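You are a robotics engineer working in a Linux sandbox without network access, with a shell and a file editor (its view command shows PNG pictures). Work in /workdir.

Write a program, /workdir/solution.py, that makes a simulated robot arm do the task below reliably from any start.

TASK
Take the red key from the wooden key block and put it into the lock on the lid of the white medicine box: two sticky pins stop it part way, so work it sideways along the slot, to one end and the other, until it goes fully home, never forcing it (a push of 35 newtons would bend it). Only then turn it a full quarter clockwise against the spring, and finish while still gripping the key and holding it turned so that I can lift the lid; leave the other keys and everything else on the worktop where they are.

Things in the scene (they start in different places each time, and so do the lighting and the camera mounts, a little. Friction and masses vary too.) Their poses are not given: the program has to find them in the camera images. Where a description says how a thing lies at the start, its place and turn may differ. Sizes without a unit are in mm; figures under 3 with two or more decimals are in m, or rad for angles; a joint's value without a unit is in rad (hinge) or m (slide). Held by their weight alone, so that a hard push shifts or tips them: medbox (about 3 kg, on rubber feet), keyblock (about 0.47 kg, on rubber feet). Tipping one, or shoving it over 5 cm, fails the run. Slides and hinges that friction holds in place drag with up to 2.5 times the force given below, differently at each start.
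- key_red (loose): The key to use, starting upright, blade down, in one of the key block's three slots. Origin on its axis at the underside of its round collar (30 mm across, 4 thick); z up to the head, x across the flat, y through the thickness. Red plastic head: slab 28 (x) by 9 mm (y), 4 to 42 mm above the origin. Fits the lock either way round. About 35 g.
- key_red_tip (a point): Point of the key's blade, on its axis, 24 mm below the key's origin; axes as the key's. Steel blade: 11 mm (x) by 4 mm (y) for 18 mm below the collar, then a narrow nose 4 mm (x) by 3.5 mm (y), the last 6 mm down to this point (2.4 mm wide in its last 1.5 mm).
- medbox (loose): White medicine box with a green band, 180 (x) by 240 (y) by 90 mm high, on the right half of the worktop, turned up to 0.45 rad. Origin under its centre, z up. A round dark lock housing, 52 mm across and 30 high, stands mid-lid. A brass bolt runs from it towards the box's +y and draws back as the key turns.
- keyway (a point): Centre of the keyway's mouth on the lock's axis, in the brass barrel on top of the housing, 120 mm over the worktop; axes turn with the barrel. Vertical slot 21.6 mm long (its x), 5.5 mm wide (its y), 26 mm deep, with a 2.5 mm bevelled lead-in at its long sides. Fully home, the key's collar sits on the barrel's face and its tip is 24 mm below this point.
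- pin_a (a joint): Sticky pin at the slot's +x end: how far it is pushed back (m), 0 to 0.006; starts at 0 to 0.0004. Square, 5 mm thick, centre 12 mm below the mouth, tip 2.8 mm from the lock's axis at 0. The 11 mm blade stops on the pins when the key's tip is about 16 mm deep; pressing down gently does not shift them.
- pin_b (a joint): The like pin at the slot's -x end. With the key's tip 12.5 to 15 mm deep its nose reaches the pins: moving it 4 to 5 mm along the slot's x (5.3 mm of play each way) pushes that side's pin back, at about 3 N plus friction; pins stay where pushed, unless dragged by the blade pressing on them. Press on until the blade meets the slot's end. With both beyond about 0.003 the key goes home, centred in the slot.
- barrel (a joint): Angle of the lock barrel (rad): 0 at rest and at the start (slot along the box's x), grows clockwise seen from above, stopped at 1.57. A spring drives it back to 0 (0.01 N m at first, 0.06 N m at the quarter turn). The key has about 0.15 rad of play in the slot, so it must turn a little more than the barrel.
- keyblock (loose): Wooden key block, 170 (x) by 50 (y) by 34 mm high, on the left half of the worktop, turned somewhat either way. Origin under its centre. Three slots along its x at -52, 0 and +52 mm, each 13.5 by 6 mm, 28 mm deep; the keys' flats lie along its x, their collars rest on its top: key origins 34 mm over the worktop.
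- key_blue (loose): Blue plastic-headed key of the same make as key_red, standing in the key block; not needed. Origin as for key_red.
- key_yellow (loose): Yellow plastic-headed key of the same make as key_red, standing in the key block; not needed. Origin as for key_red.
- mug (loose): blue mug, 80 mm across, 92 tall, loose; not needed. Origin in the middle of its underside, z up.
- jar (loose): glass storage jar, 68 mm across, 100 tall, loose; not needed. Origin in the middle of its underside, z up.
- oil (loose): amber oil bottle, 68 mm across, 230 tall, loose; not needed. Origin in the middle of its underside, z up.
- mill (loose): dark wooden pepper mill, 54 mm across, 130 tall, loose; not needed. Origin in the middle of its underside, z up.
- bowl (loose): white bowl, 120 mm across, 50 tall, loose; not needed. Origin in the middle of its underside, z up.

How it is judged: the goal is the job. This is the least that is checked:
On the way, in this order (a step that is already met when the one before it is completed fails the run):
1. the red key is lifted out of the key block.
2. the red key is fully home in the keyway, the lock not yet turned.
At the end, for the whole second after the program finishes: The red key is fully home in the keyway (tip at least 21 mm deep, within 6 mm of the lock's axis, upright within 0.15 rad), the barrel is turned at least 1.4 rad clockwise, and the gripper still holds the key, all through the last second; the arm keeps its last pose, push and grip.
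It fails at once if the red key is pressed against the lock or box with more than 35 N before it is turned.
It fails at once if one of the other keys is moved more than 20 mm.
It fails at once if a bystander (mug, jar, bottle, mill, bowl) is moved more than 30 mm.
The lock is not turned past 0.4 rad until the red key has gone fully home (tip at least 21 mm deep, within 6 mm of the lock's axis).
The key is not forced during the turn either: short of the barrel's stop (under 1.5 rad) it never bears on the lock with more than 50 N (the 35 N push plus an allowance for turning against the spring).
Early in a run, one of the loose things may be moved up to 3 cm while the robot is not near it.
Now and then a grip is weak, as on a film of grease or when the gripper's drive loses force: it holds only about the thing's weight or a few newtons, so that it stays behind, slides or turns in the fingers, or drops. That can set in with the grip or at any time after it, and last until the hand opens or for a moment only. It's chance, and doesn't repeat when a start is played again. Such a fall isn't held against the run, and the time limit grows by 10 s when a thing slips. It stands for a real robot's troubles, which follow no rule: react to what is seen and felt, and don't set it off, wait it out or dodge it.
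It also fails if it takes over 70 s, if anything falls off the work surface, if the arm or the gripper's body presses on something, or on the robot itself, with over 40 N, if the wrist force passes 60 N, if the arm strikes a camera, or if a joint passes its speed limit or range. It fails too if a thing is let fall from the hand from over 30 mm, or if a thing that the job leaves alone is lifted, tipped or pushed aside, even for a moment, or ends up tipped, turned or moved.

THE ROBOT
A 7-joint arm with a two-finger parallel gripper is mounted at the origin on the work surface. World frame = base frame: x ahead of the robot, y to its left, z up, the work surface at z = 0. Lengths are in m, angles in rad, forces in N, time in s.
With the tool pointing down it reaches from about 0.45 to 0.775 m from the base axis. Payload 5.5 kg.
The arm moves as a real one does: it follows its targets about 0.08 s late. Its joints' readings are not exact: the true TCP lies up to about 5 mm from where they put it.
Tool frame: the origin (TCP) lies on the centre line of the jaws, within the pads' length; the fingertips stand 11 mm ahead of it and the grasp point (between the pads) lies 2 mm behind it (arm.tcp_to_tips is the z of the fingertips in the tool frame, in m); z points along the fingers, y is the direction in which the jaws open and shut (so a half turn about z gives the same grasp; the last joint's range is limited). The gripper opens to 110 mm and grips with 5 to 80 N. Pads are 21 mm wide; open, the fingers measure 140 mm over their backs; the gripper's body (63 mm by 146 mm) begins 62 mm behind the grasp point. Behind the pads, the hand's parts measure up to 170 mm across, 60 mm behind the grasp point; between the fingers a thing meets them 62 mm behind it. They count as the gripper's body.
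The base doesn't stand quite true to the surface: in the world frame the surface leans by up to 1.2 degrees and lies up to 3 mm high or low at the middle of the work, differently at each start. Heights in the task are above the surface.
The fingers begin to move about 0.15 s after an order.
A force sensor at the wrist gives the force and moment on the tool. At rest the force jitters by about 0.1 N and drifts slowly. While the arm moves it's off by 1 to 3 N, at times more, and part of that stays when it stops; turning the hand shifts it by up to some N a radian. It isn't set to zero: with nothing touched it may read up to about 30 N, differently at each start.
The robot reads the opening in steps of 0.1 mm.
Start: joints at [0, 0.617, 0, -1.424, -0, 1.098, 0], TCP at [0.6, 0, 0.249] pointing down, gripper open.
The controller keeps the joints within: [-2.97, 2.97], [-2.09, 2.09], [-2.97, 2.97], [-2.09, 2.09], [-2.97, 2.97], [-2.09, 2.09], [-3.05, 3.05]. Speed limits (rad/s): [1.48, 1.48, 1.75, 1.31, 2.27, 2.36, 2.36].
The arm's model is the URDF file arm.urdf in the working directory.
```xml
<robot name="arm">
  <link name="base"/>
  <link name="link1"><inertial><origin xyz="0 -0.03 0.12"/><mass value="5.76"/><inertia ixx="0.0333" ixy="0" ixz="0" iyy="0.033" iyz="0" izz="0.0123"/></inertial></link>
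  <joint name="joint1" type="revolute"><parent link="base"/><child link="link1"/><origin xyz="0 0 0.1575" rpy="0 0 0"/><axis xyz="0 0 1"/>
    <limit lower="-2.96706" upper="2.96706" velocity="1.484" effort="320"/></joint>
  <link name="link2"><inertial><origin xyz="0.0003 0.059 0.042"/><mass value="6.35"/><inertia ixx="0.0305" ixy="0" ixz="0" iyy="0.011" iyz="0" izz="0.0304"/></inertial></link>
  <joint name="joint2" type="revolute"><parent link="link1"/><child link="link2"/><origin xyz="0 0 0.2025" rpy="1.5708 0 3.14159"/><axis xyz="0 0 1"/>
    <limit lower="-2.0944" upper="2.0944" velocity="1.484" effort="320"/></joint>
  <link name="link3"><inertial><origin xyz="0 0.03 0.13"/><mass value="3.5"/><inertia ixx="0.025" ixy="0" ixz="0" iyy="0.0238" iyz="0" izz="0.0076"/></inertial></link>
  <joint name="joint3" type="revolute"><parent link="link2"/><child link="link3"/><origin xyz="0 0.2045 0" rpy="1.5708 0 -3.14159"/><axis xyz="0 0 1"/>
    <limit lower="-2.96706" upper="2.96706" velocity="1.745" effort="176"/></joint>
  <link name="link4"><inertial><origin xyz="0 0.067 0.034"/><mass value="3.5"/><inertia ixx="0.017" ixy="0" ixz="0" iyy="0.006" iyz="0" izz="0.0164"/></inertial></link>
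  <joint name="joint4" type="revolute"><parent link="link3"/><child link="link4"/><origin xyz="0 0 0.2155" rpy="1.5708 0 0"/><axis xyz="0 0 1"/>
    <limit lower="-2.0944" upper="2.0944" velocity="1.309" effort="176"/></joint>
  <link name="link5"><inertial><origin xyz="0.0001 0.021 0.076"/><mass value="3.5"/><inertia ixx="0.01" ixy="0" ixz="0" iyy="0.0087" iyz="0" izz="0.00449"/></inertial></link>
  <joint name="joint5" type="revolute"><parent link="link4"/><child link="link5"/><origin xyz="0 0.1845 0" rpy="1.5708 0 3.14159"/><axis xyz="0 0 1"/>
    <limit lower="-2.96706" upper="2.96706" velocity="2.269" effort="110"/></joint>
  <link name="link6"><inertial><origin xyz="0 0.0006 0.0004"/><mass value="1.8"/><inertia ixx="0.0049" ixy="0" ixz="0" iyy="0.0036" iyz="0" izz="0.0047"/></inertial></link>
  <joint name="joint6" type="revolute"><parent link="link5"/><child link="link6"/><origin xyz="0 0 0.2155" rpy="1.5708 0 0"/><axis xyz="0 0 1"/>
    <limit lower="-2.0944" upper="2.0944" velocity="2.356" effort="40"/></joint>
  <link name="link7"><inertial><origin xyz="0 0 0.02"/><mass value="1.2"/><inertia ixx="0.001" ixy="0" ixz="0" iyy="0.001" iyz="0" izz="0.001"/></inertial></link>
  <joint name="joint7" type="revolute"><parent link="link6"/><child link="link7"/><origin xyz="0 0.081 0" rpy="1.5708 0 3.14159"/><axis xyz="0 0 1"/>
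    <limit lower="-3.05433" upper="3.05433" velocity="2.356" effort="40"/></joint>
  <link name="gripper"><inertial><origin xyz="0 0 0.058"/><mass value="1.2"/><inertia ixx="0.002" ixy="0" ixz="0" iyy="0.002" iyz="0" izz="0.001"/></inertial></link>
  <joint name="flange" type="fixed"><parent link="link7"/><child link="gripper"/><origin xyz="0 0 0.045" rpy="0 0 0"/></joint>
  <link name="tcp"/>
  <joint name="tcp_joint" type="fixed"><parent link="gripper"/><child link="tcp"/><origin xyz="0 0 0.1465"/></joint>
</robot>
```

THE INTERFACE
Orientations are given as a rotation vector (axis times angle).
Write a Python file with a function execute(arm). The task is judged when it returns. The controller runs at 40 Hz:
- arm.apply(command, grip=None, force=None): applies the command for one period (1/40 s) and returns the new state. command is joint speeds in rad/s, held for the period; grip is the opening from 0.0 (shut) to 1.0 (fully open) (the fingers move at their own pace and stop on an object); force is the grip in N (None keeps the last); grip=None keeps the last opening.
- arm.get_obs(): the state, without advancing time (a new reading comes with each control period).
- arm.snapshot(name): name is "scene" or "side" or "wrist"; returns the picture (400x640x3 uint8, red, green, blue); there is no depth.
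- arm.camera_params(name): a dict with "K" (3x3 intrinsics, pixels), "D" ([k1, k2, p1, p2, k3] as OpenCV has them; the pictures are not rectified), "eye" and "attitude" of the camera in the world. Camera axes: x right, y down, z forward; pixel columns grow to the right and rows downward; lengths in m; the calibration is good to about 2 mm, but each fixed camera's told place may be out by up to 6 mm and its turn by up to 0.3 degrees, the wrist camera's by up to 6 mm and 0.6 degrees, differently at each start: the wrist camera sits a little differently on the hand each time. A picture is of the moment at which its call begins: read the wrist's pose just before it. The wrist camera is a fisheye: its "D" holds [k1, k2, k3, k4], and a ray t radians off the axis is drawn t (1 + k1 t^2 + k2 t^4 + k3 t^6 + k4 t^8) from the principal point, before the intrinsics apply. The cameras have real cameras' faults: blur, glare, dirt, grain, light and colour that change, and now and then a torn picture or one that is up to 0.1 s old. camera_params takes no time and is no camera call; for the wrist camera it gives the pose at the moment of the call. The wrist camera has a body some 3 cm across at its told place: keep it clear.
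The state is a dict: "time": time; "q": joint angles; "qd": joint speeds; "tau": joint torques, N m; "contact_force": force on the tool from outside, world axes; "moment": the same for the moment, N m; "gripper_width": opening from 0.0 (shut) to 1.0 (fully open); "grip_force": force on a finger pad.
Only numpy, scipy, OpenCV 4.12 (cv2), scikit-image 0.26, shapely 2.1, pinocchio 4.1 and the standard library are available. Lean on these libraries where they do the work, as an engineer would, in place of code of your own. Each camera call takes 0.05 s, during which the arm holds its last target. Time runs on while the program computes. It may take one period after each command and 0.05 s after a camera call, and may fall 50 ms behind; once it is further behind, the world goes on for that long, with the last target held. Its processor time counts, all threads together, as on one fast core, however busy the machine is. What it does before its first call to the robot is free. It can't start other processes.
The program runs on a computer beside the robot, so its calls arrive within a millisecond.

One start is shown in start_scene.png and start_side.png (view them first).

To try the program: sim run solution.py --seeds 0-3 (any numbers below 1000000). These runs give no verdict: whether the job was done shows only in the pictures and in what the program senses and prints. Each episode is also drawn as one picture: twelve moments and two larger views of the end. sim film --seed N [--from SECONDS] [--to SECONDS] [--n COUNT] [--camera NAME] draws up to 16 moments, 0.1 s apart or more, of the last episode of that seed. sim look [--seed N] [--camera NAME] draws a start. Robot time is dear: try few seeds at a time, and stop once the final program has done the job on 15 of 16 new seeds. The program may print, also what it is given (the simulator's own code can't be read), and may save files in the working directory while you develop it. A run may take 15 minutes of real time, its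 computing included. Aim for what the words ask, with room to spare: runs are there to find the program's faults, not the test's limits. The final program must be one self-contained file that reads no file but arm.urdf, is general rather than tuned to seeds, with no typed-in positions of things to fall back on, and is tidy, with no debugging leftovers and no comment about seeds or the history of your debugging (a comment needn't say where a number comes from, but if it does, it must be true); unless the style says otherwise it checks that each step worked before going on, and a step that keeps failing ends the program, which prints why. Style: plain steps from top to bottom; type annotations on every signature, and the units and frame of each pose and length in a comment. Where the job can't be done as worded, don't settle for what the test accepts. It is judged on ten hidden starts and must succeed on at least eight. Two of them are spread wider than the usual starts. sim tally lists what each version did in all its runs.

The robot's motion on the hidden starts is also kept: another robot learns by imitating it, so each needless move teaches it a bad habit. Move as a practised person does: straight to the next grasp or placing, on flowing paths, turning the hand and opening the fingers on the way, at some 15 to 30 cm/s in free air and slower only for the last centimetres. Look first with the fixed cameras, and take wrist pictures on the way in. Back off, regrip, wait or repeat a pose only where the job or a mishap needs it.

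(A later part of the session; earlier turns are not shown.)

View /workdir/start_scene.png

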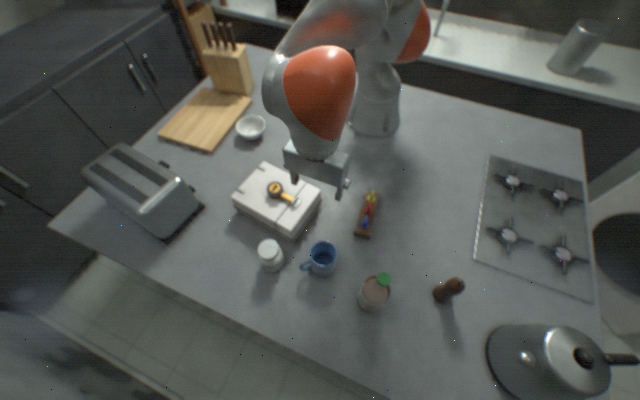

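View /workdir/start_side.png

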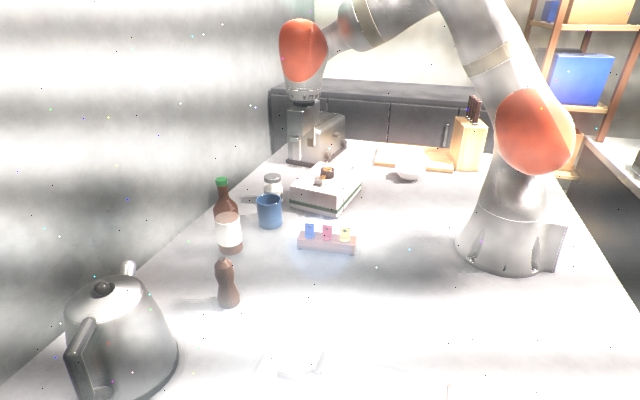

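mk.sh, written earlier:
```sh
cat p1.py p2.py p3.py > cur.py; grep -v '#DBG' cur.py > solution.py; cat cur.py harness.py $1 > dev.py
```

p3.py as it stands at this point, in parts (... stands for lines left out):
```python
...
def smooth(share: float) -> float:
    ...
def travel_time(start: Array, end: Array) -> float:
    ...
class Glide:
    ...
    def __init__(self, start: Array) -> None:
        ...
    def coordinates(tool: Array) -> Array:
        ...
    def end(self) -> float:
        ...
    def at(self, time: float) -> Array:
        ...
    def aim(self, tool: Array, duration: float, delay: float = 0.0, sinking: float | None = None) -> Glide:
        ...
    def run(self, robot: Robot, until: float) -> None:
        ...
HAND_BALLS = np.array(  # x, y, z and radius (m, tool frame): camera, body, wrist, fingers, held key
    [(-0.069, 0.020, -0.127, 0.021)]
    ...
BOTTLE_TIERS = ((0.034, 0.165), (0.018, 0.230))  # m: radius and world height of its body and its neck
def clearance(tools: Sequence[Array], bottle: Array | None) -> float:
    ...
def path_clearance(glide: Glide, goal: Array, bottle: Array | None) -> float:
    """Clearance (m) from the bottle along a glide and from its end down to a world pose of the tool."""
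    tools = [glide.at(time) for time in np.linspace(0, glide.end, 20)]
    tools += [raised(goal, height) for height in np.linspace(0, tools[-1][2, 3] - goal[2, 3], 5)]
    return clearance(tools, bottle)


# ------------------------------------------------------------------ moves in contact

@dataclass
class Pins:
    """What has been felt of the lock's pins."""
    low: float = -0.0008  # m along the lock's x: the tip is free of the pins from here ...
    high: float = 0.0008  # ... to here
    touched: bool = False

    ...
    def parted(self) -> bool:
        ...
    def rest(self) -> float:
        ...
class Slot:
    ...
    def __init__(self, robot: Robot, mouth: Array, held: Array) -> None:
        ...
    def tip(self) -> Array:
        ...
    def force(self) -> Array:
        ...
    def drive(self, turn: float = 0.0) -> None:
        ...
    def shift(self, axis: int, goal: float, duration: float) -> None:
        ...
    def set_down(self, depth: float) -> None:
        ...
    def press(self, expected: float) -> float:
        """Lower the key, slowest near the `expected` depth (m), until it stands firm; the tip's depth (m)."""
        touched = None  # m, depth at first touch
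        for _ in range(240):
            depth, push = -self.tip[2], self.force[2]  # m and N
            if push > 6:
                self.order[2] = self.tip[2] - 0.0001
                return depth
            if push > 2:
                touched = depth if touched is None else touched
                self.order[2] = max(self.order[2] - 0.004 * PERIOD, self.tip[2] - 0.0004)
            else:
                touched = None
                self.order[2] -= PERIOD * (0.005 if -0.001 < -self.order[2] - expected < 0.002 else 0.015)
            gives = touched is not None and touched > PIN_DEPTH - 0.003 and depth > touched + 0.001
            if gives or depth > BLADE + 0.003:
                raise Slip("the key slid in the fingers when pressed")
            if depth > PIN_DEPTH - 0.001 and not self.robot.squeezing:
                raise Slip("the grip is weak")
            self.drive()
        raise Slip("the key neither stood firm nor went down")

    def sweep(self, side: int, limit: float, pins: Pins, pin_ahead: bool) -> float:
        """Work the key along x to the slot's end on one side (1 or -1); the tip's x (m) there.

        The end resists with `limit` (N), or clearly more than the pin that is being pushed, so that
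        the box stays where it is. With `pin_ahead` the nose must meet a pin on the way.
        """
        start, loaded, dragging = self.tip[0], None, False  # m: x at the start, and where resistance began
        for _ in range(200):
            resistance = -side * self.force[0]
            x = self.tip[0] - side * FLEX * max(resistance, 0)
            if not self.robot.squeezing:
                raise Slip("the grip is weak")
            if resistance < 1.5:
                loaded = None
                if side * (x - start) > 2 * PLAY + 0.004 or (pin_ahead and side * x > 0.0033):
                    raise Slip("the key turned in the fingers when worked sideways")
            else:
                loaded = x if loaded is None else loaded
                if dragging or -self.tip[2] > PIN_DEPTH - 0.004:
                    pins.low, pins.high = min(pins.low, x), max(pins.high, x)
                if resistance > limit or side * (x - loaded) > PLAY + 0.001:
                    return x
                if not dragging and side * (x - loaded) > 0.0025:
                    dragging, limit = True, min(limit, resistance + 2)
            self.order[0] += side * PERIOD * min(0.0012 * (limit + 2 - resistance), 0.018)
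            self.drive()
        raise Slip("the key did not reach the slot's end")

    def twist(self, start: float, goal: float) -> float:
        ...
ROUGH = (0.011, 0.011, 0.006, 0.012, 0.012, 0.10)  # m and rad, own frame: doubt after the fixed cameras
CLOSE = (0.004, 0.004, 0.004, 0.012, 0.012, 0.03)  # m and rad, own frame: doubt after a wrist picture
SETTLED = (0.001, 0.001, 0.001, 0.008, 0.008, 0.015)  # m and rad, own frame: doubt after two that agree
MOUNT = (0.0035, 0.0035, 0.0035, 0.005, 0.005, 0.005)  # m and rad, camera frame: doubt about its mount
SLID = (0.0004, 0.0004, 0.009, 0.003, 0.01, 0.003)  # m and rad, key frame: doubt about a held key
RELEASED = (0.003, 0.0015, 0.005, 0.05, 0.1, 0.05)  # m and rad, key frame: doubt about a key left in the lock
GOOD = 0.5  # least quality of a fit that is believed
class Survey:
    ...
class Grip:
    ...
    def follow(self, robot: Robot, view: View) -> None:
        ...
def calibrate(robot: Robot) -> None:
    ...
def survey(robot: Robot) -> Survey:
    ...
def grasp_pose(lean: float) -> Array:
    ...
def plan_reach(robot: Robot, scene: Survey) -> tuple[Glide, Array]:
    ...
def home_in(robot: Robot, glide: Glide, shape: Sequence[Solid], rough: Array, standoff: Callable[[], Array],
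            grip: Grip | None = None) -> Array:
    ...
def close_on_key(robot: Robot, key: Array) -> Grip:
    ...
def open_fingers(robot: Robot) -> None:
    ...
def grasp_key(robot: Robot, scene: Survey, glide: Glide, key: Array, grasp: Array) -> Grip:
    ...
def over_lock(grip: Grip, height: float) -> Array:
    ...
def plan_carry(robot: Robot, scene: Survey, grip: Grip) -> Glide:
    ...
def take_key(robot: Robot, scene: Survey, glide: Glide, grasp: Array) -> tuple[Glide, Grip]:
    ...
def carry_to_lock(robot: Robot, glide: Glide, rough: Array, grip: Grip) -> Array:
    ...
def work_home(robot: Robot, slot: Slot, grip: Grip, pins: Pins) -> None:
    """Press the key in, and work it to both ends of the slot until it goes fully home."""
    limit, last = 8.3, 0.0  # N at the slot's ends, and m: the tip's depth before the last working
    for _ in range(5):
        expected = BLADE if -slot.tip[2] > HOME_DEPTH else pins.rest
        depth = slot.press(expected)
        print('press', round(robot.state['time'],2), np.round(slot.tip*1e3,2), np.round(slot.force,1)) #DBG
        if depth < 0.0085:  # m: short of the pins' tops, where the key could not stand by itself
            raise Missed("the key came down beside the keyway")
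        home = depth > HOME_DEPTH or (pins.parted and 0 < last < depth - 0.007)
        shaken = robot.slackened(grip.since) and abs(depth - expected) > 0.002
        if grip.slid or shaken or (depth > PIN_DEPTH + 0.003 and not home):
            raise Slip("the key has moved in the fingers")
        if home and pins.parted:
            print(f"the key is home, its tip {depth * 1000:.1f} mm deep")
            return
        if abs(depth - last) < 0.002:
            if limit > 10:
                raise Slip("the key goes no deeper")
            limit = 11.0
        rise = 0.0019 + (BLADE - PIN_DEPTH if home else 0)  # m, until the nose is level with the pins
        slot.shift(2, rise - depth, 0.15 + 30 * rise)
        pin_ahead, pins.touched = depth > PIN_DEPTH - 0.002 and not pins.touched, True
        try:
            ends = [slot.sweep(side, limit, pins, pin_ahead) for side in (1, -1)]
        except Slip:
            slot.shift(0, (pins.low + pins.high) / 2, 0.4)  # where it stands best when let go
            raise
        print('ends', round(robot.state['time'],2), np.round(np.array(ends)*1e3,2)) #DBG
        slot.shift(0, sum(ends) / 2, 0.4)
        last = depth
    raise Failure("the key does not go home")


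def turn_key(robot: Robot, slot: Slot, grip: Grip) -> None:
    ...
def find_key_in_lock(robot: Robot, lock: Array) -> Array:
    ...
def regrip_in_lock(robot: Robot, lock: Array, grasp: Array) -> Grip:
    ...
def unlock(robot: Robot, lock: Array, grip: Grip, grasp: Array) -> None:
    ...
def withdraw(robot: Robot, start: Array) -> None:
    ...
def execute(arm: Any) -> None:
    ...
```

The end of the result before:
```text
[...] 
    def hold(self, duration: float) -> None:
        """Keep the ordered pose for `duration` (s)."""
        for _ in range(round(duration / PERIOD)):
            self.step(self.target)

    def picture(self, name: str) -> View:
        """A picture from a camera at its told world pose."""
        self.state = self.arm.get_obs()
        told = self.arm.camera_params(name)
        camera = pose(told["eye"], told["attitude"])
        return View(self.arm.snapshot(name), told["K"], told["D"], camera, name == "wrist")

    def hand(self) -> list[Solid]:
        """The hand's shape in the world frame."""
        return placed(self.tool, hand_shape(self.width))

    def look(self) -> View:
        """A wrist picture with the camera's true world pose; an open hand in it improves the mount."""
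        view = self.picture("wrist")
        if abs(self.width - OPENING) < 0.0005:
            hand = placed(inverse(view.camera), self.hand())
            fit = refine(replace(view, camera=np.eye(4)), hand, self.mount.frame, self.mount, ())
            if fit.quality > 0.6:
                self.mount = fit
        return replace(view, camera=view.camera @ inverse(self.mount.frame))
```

```bash
cd /workdir && cat > e1.py <<'EOF'
from ed import Ed
e=Ed('p3.py')
e.rep("    touched: bool = False\n","")
e.rep("(0.005 if -0.001 < -self.order[2] - expected < 0.002 else 0.015)","(0.005 if -0.001 < -self.order[2] - expected < 0.004 else 0.015)")
e.rep("if gives or depth > BLADE + 0.003:","if gives or depth > BLADE + 0.006:")
e.rep("def sweep(self, side: int, limit: float, pins: Pins, pin_ahead: bool) -> float:","def sweep(self, side: int, limit: float, pins: Pins) -> float:")
e.rep("the box stays where it is. With `pin_ahead` the nose must meet a pin on the way.","the box stays where it is.")
e.rep(" > 2 * PLAY + 0.004 or (pin_ahead and side * x > 0.0033):"," > 2 * PLAY + 0.003:")
e.rep("if grip.slid or shaken or (depth > PIN_DEPTH + 0.003 and not home):","if grip.slid or shaken:")
e.rep("        pin_ahead, pins.touched = depth > PIN_DEPTH - 0.002 and not pins.touched, True\n","")
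e.rep("slot.sweep(side, limit, pins, pin_ahead)","slot.sweep(side, limit, pins)")
EOF
python3 e1.py; cat ed.py; sh mk.sh; grep -n "pin_ahead\|pins.touched" p3.py; sim run dev.py --seeds 305
```

```text
class Ed:
    def __init__(s,f): s.f=f; s.s=open(f).read()
    def rep(s,a,b):
        assert a in s.s,a
        s.s=s.s.replace(a,b); s.save()
    def cut(s,a,b,new):
        i=s.s.index(a);j=s.s.index(b,i) if b else len(s.s);s.s=s.s[:i]+new+s.s[j:]; s.save()
    def save(s): open(s.f,'w').write(s.s)
seed 305: ran (20.87 s)
  peaks (forces smoothed over 0.04 s; joint_speed as a share of its limit): {'wrist_N': 12.36, 'joint_speed': 0.76}
  printed:
    plan 1 [0.02]
    look 1.73 0.87 False [-4.2  1.4  1.8 -0.7  0.7 48.8]
    look 2.02 0.72 False [ -1.1   0.   -1.1  -4.6   5.7 -31.1]
    look 2.33 0.87 True [ 0.9 -0.5  0.8  8.   4.1 23.6]
    lock 0.065 0.066 [ 17. -22.   0.   0.  -0. -40.] 0.75
    held 3.4 [ -0.6  -0.  -19.    0.   -1.7  -0. ]
    slide 3.58 0.06 -3.8
    weak grip at the block: setting the key down and gripping again
    lock 0.064 0.065 [ 0. -0.  0.  0.  0.  0.] 0.79
    held 5.17 [ -0.7  -0.  -19.2   0.   -1.8  -0. ]
    slide 5.5 0.62 -4.1
    slide 7.85 0.19 -3.5
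    look 7.85 0.82 False [-10.5  -8.6  -5.7  20.5   4.6 -42.7]
    slide 8.15 0.25 -2.1
    look 8.15 0.78 False [ 1.4  3.9 -0.1  3.5 -0.4  1.4]
    slide 8.45 0.19 -1.4
    look 8.45 0.82 False [ 0.2 -0.   0.4  2.2 -2.7  2.8]
    slide 8.75 0.31 -2.3
    look 8.75 0.78 True [-0.  -0.1  0.1 -0.5 -0.4  0.3]
    press 10.72 [ -0.13  -0.02 -14.36] [-2.4  0.2  6.5]
    ends 12.57 [ 3.29 -7.81]
    press 13.45 [ -2.24  -0.01 -18.4 ] [-1.1  0.4 11.3]
    ends 15.95 [ 3.01 -7.49]
    press 17.52 [ -2.23  -0.01 -26.44] [-1.5  0.3  8.5]
    the key is home, its tip 26.4 mm deep
    turn 19.52 1.78 [  0.69   1.11 -26.28] [ 8.3 -0.5  1.9]
    box 0.74 [ 0.1  0.  -0.1  1.1  1.   0.3]
    the key is turned 1.78 rad, its tip 26.3 mm deep
    done: the key is home and held against the barrel's stop
    gf [(3.58, 45.0), (3.65, 8.5)]
    d/run_9831_1409.pkl
seed 305 drawn, picture: /workdir/pics/film_95_305.png
1 run
```

```bash
cd /workdir && awk 'length>120' solution.py; sim run solution.py --seeds 400-407
```

View /workdir/pics/film_95_305.png

```text
seed 400: ran (14.45 s)
  peaks (forces smoothed over 0.04 s; joint_speed as a share of its limit): {'wrist_N': 10.89, 'joint_speed': 0.76}
  printed:
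    the key is home, its tip 25.0 mm deep
    the key is turned 1.78 rad, its tip 24.8 mm deep
    done: the key is home and held against the barrel's stop
seed 401: ran (14.62 s)
  peaks (forces smoothed over 0.04 s; joint_speed as a share of its limit): {'wrist_N': 8.46, 'joint_speed': 0.76}
  printed:
    the key is home, its tip 23.3 mm deep
    the key is turned 1.78 rad, its tip 23.1 mm deep
    done: the key is home and held against the barrel's stop
seed 402: ran (15.5 s)
  peaks (forces smoothed over 0.04 s; joint_speed as a share of its limit): {'wrist_N': 6.74, 'joint_speed': 0.76}
  printed:
    the key is home, its tip 23.8 mm deep
    the key is turned 1.78 rad, its tip 23.7 mm deep
    done: the key is home and held against the barrel's stop
seed 403: ran (14.87 s)
  peaks (forces smoothed over 0.04 s; joint_speed as a share of its limit): {'wrist_N': 8.24, 'joint_speed': 0.76}
  printed:
    the key is home, its tip 25.5 mm deep
    the key is turned 1.78 rad, its tip 25.4 mm deep
    done: the key is home and held against the barrel's stop
seed 404: ran (14.0 s)
  peaks (forces smoothed over 0.04 s; joint_speed as a share of its limit): {'wrist_N': 8.16, 'joint_speed': 0.75}
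  printed:
    the key is home, its tip 24.0 mm deep
    the key is turned 1.78 rad, its tip 23.9 mm deep
    done: the key is home and held against the barrel's stop
seed 405: ran (16.85 s)
  peaks (forces smoothed over 0.04 s; joint_speed as a share of its limit): {'wrist_N': 6.61, 'joint_speed': 0.76}
  printed:
    weak grip at the block: setting the key down and gripping again
    the key is home, its tip 23.6 mm deep
    the key is turned 1.78 rad, its tip 23.5 mm deep
    done: the key is home and held against the barrel's stop
seed 406: ran (19.1 s)
  peaks (forces smoothed over 0.04 s; joint_speed as a share of its limit): {'wrist_N': 8.56, 'joint_speed': 0.76}
  printed:
    the grip is weak: gripping again in the lock
    the key is home, its tip 23.9 mm deep
    the key is turned 1.78 rad, its tip 23.7 mm deep
    done: the key is home and held against the barrel's stop
seed 407: ran (19.57 s)
  peaks (forces smoothed over 0.04 s; joint_speed as a share of its limit): {'wrist_N': 8.36, 'joint_speed': 0.76}
  printed:
    weak grip at the block: setting the key down and gripping again
    weak grip at the block: setting the key down and gripping again
    the key is home, its tip 23.8 mm deep
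    the key is turned 1.77 rad, its tip 23.6 mm deep
    done: the key is home and held against the barrel's stop
seed 400 drawn, picture: /workdir/pics/film_103_400.png
seed 401 drawn, picture: /workdir/pics/film_103_401.png
seed 402 drawn, picture: /workdir/pics/film_103_402.png
seed 403 drawn, picture: /workdir/pics/film_103_403.png
seed 404 drawn, picture: /workdir/pics/film_103_404.png
seed 405 drawn, picture: /workdir/pics/film_103_405.png
seed 406 drawn, picture: /workdir/pics/film_103_406.png
seed 407 drawn, picture: /workdir/pics/film_103_407.png
8 run
```

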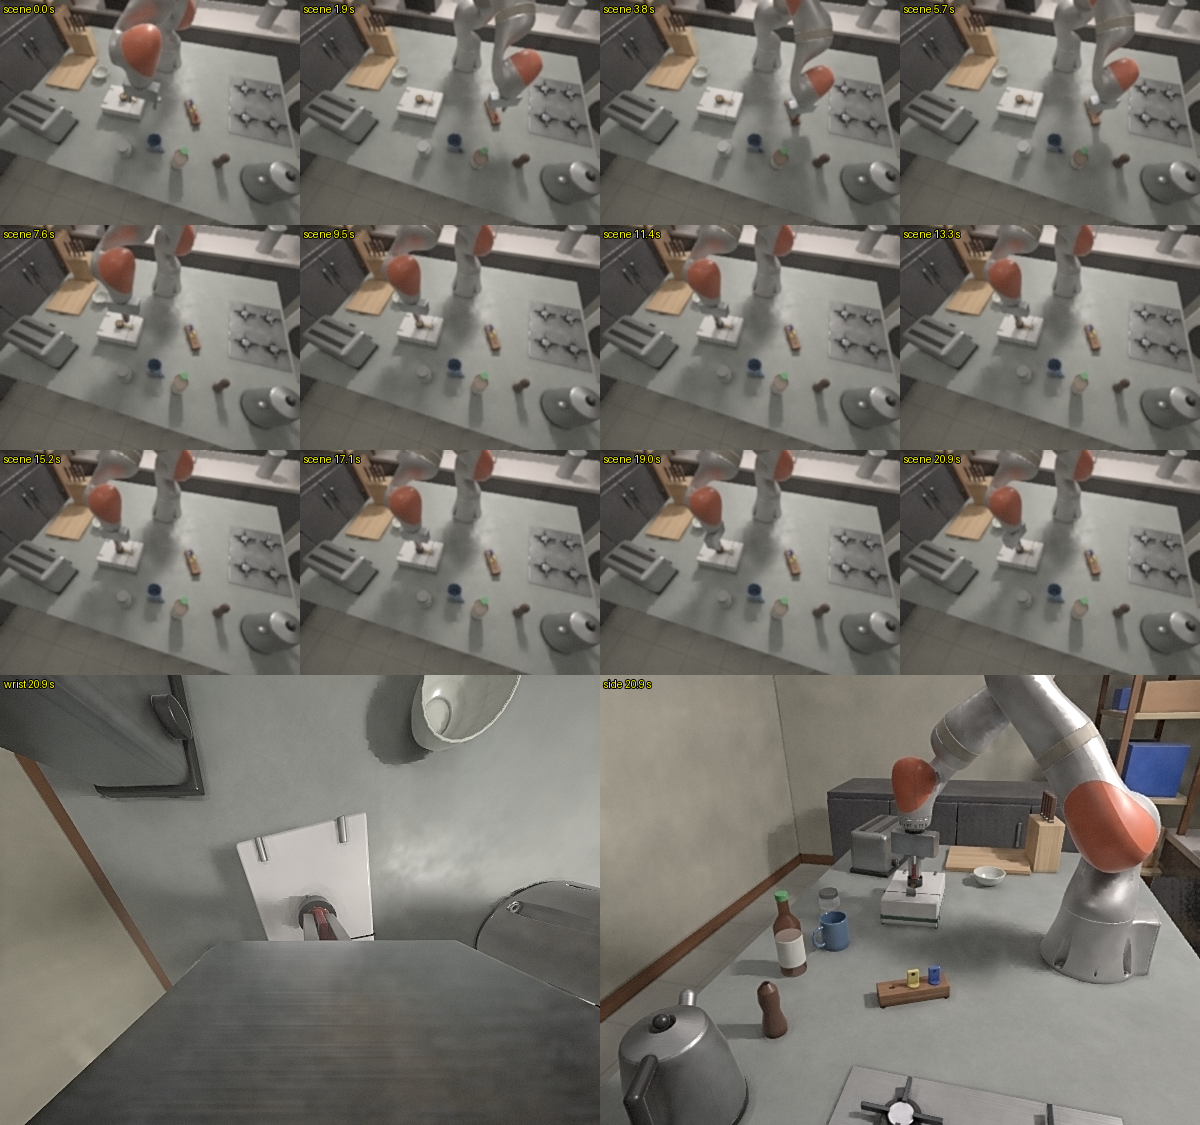

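```bash
cd /workdir && sim run solution.py --seeds 408-415; sim tally
```

```text
seed 408: ran (15.57 s, 0.07 s of it while the program computed)
  peaks (forces smoothed over 0.04 s; joint_speed as a share of its limit): {'wrist_N': 9.14, 'joint_speed': 0.76}
  printed:
    the key is home, its tip 23.9 mm deep
    the key is turned 1.78 rad, its tip 23.7 mm deep
    done: the key is home and held against the barrel's stop
seed 409: ran (16.32 s)
  peaks (forces smoothed over 0.04 s; joint_speed as a share of its limit): {'wrist_N': 8.85, 'joint_speed': 0.76}
  printed:
    the key is home, its tip 23.3 mm deep
    the key is turned 1.78 rad, its tip 23.2 mm deep
    done: the key is home and held against the barrel's stop
seed 410: ran (15.57 s)
  peaks (forces smoothed over 0.04 s; joint_speed as a share of its limit): {'wrist_N': 11.1, 'joint_speed': 0.76}
  printed:
    the key is home, its tip 22.9 mm deep
    the key is turned 1.78 rad, its tip 22.8 mm deep
    done: the key is home and held against the barrel's stop
seed 411: ran (14.3 s)
  peaks (forces smoothed over 0.04 s; joint_speed as a share of its limit): {'wrist_N': 8.2, 'joint_speed': 0.73}
  printed:
    the key is home, its tip 23.6 mm deep
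    the key is turned 1.78 rad, its tip 23.4 mm deep
    done: the key is home and held against the barrel's stop
seed 412: ran (16.12 s)
  peaks (forces smoothed over 0.04 s; joint_speed as a share of its limit): {'wrist_N': 9.38, 'joint_speed': 0.76}
  printed:
    the key is home, its tip 24.0 mm deep
    the key is turned 1.78 rad, its tip 23.9 mm deep
    done: the key is home and held against the barrel's stop
seed 413: ran (16.22 s)
  peaks (forces smoothed over 0.04 s; joint_speed as a share of its limit): {'wrist_N': 7.19, 'joint_speed': 0.76}
  printed:
    the key is home, its tip 23.7 mm deep
    the key is turned 1.78 rad, its tip 23.6 mm deep
    done: the key is home and held against the barrel's stop
seed 414: ran (14.97 s)
  peaks (forces smoothed over 0.04 s; joint_speed as a share of its limit): {'wrist_N': 10.3, 'joint_speed': 0.76}
  printed:
    the key is home, its tip 23.6 mm deep
    the key is turned 1.78 rad, its tip 23.5 mm deep
    done: the key is home and held against the barrel's stop
seed 415: ran (17.42 s)
  peaks (forces smoothed over 0.04 s; joint_speed as a share of its limit): {'wrist_N': 8.09, 'joint_speed': 0.76}
  printed:
    the key is home, its tip 24.0 mm deep
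    the key is turned 1.78 rad, its tip 23.9 mm deep
    done: the key is home and held against the barrel's stop
seed 408 drawn, picture: /workdir/pics/film_111_408.png
seed 409 drawn, picture: /workdir/pics/film_111_409.png
seed 410 drawn, picture: /workdir/pics/film_111_410.png
seed 411 drawn, picture: /workdir/pics/film_111_411.png
seed 412 drawn, picture: /workdir/pics/film_111_412.png
seed 413 drawn, picture: /workdir/pics/film_111_413.png
seed 414 drawn, picture: /workdir/pics/film_111_414.png
seed 415 drawn, picture: /workdir/pics/film_111_415.png
8 run
versions 1-6: 38 runs
version 7, dev.py: 6 runs, on seeds 0-5; peak wrist force 18 N, highest fall 2 mm, largest shift of a thing to be left alone 0 mm
version 8, dev.py: 6 runs, on seeds 0-5; peak wrist force 17 N, highest fall 2 mm, largest shift of a thing to be left alone 0 mm
version 9, dev.py: 4 runs, on seeds 0-3; peak wrist force 23 N, highest fall 0 mm, largest shift of a thing to be left alone 0 mm
version 10, solution.py: 8 runs, on seeds 100-107; peak wrist force 10 N, highest fall 0 mm, largest shift of a thing to be left alone 0 mm
version 11, dev.py: 4 runs, on seeds 100-101,105,107; peak wrist force 10 N, highest fall 0 mm, largest shift of a thing to be left alone 0 mm
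version 12, dev.py: 1 runs, on seeds 101; peak wrist force 10 N, highest fall 0 mm, largest shift of a thing to be left alone 0 mm
version 13, solution.py: 16 runs, on seeds 200-215; peak wrist force 18 N, highest fall 13 mm, largest shift of a thing to be left alone 0 mm
version 14, dev.py: 1 runs, on seeds 215; peak wrist force 8 N, highest fall 13 mm, largest shift of a thing to be left alone 0 mm
version 15, dev.py: 2 runs, on seeds 215,305; peak wrist force 11 N, highest fall 25 mm, largest shift of a thing to be left alone 0 mm
version 16, solution.py: 8 runs, on seeds 300-307; peak wrist force 17 N, highest fall 25 mm, largest shift of a thing to be left alone 0 mm
version 17, dev.py: 1 runs, on seeds 305; peak wrist force 12 N, highest fall 0 mm, largest shift of a thing to be left alone 0 mm
version 18, solution.py as it stands: 16 runs, on seeds 400-415; peak wrist force 11 N, highest fall 0 mm, largest shift of a thing to be left alone 0 mm
```

```bash
cd /workdir && python3 - <<'EOF'
import cv2,glob,numpy as np
W=[];S=[]
for s in range(400,416):
    im=cv2.imread(glob.glob(f'pics/film_*_{s}.png')[0])
    w=cv2.resize(im[675+110:675+300,190:430],(400,316),interpolation=cv2.INTER_CUBIC); sd=cv2.resize(im[675+100:675+400,600+100:600+500],(440,330))
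    for a in (w,sd): cv2.putText(a,str(s),(4,18),0,0.6,(0,255,255),2)
    W.append(w);S.append(sd)
g=lambda L:np.vstack([np.hstack(L[i:i+4]) for i in range(0,16,4)])
cv2.imwrite('endw.png',g(W));cv2.imwrite('ends.png',g(S))
EOF
grep -n "DBG\|seed" solution.py; wc -l solution.py; python3 -m pyflakes solution.py 2>&1 | head
```

View /workdir/ends.png

View /workdir/endw.png

```text
1090 solution.py
```

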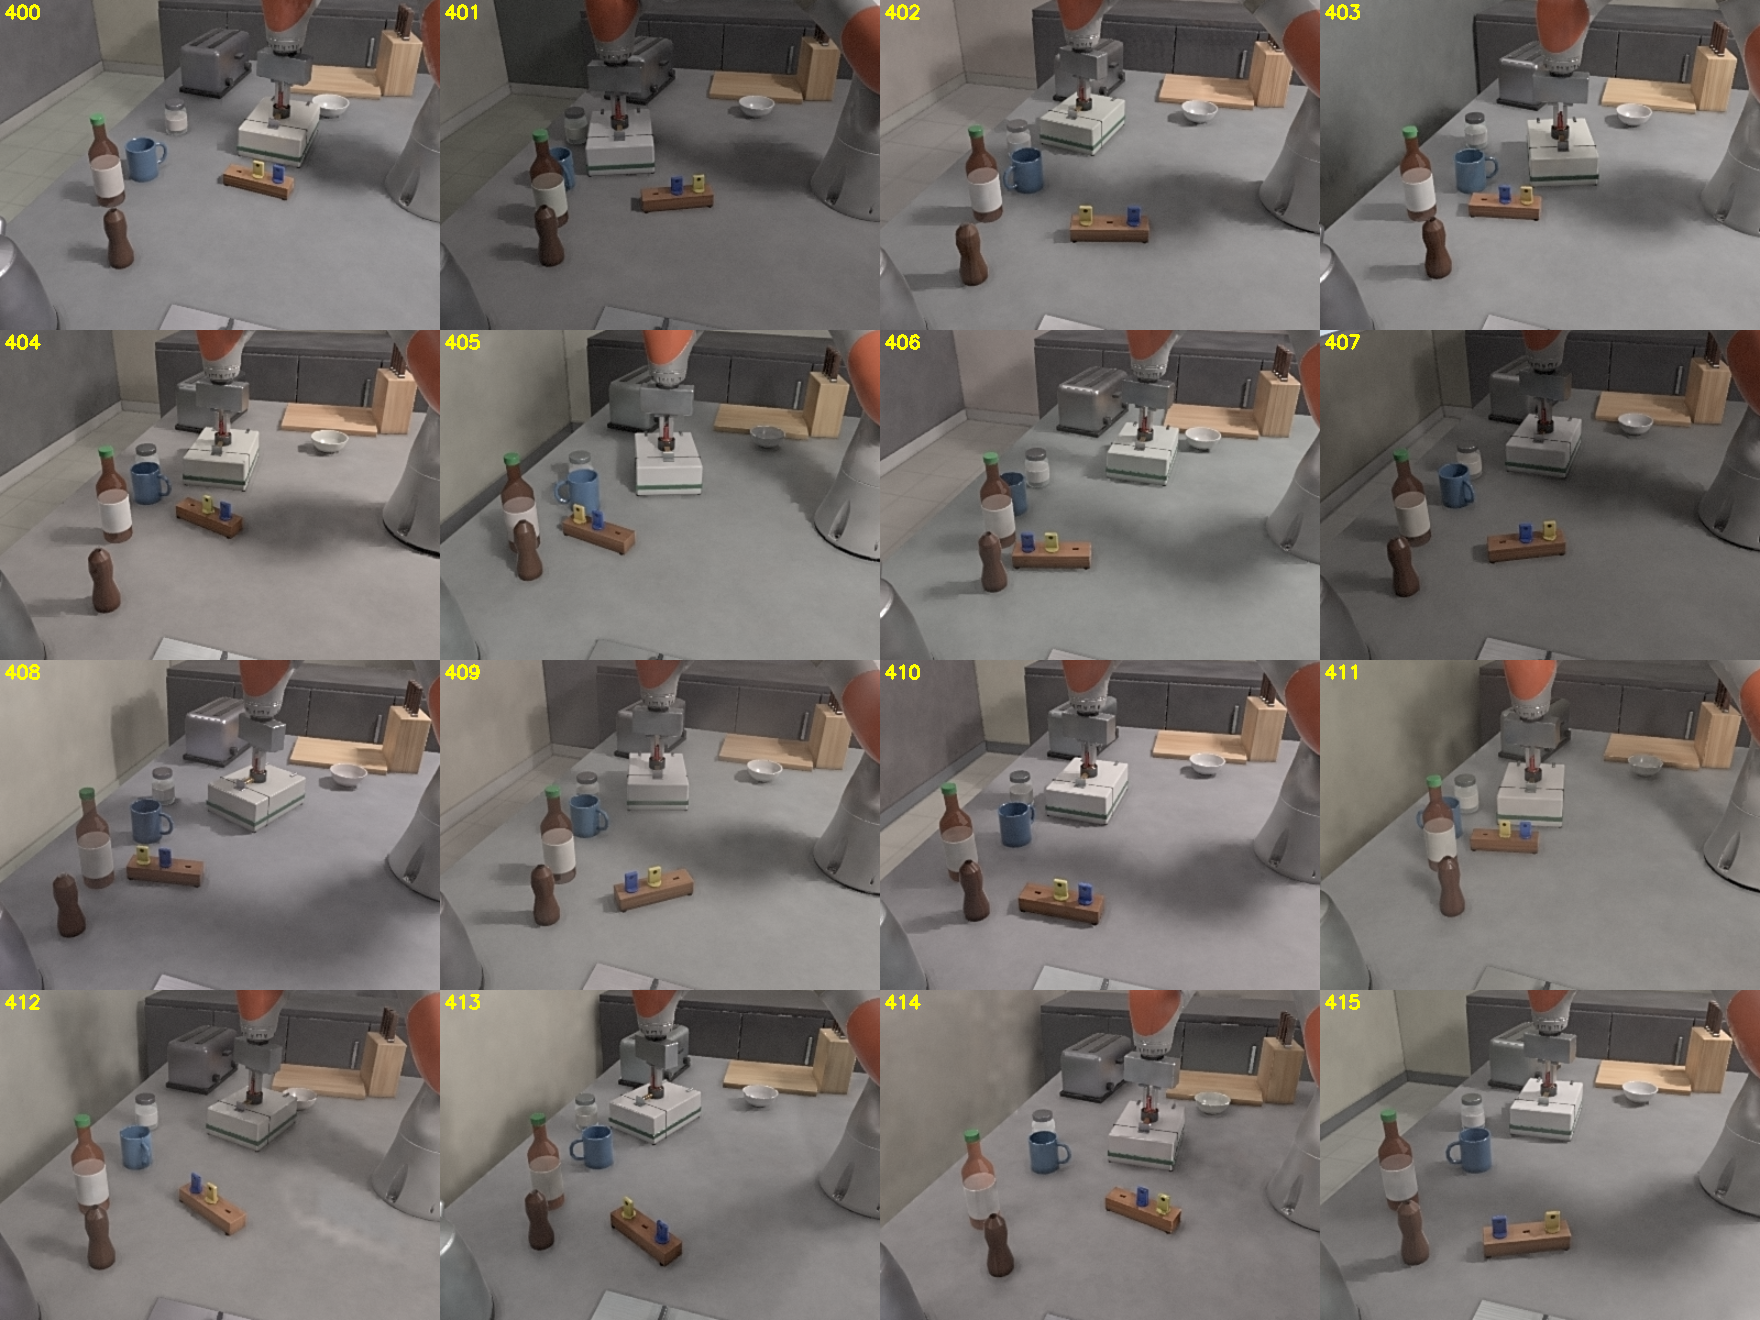

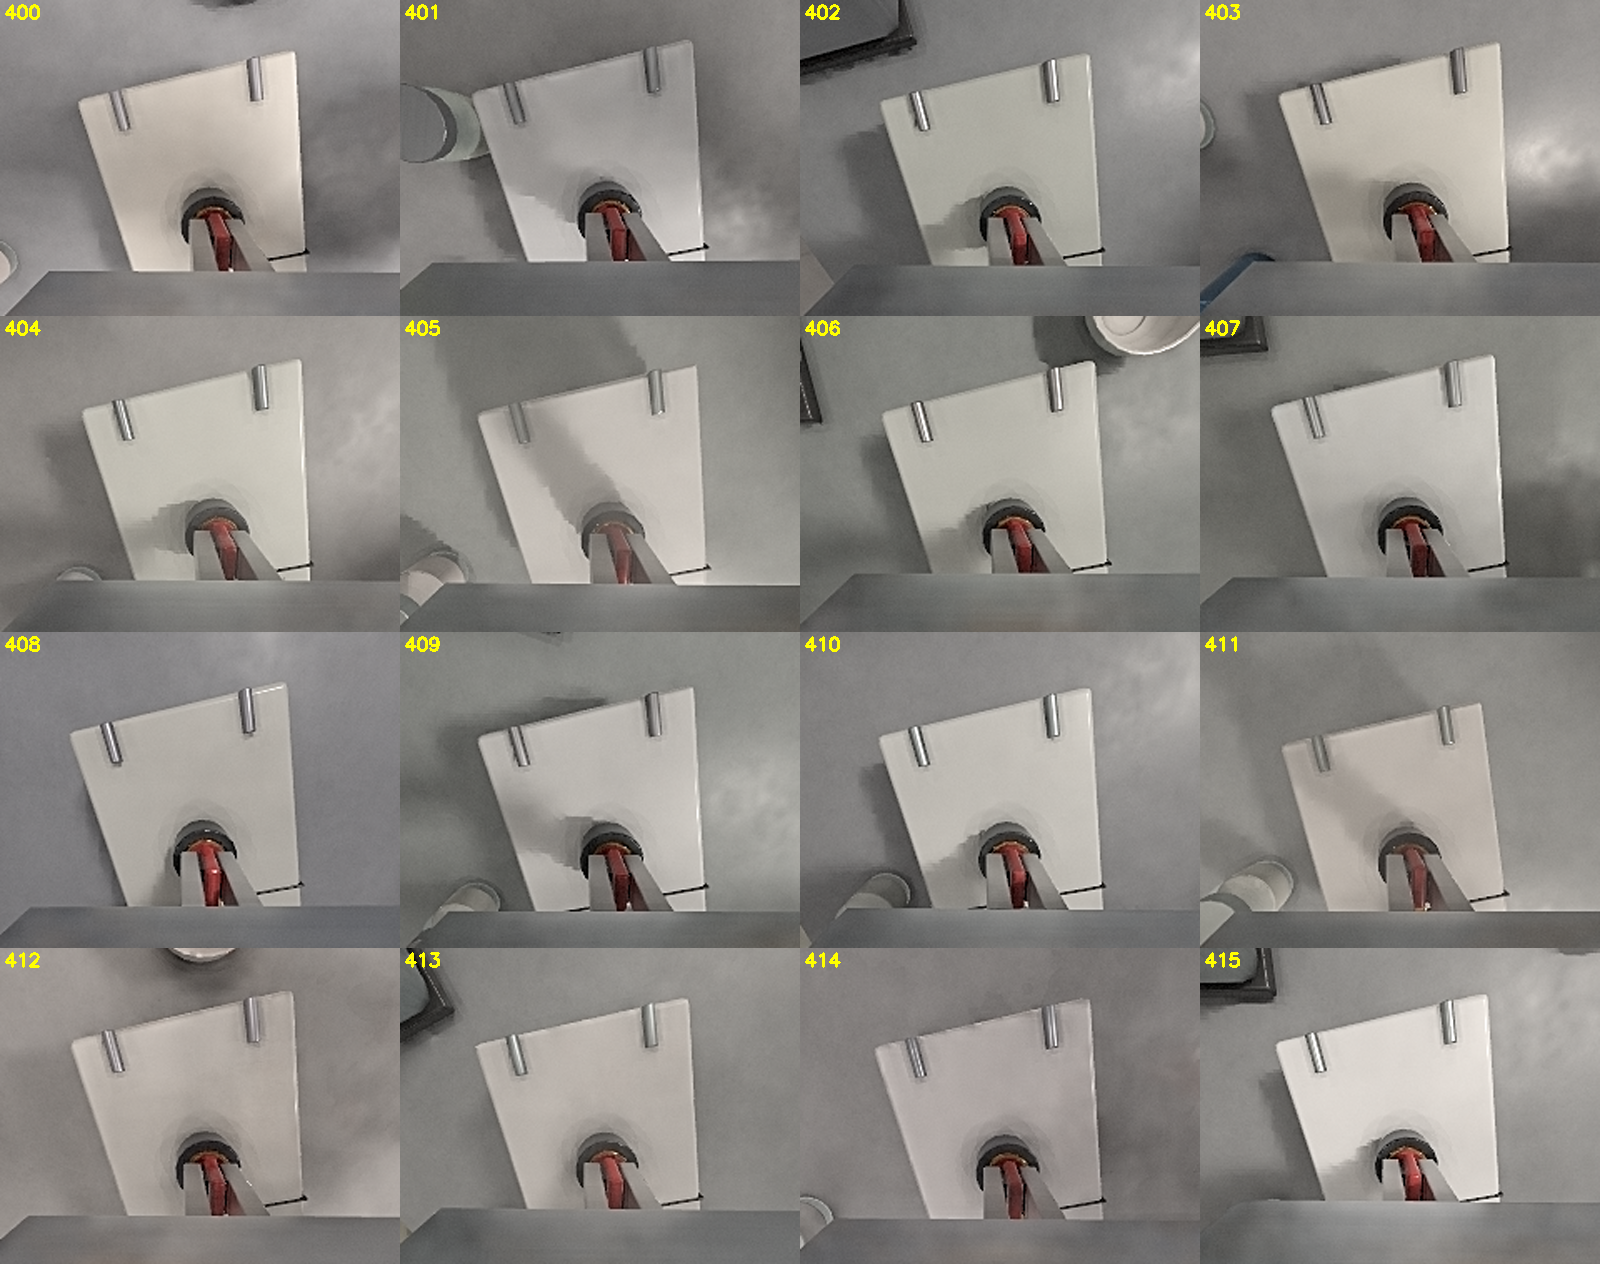

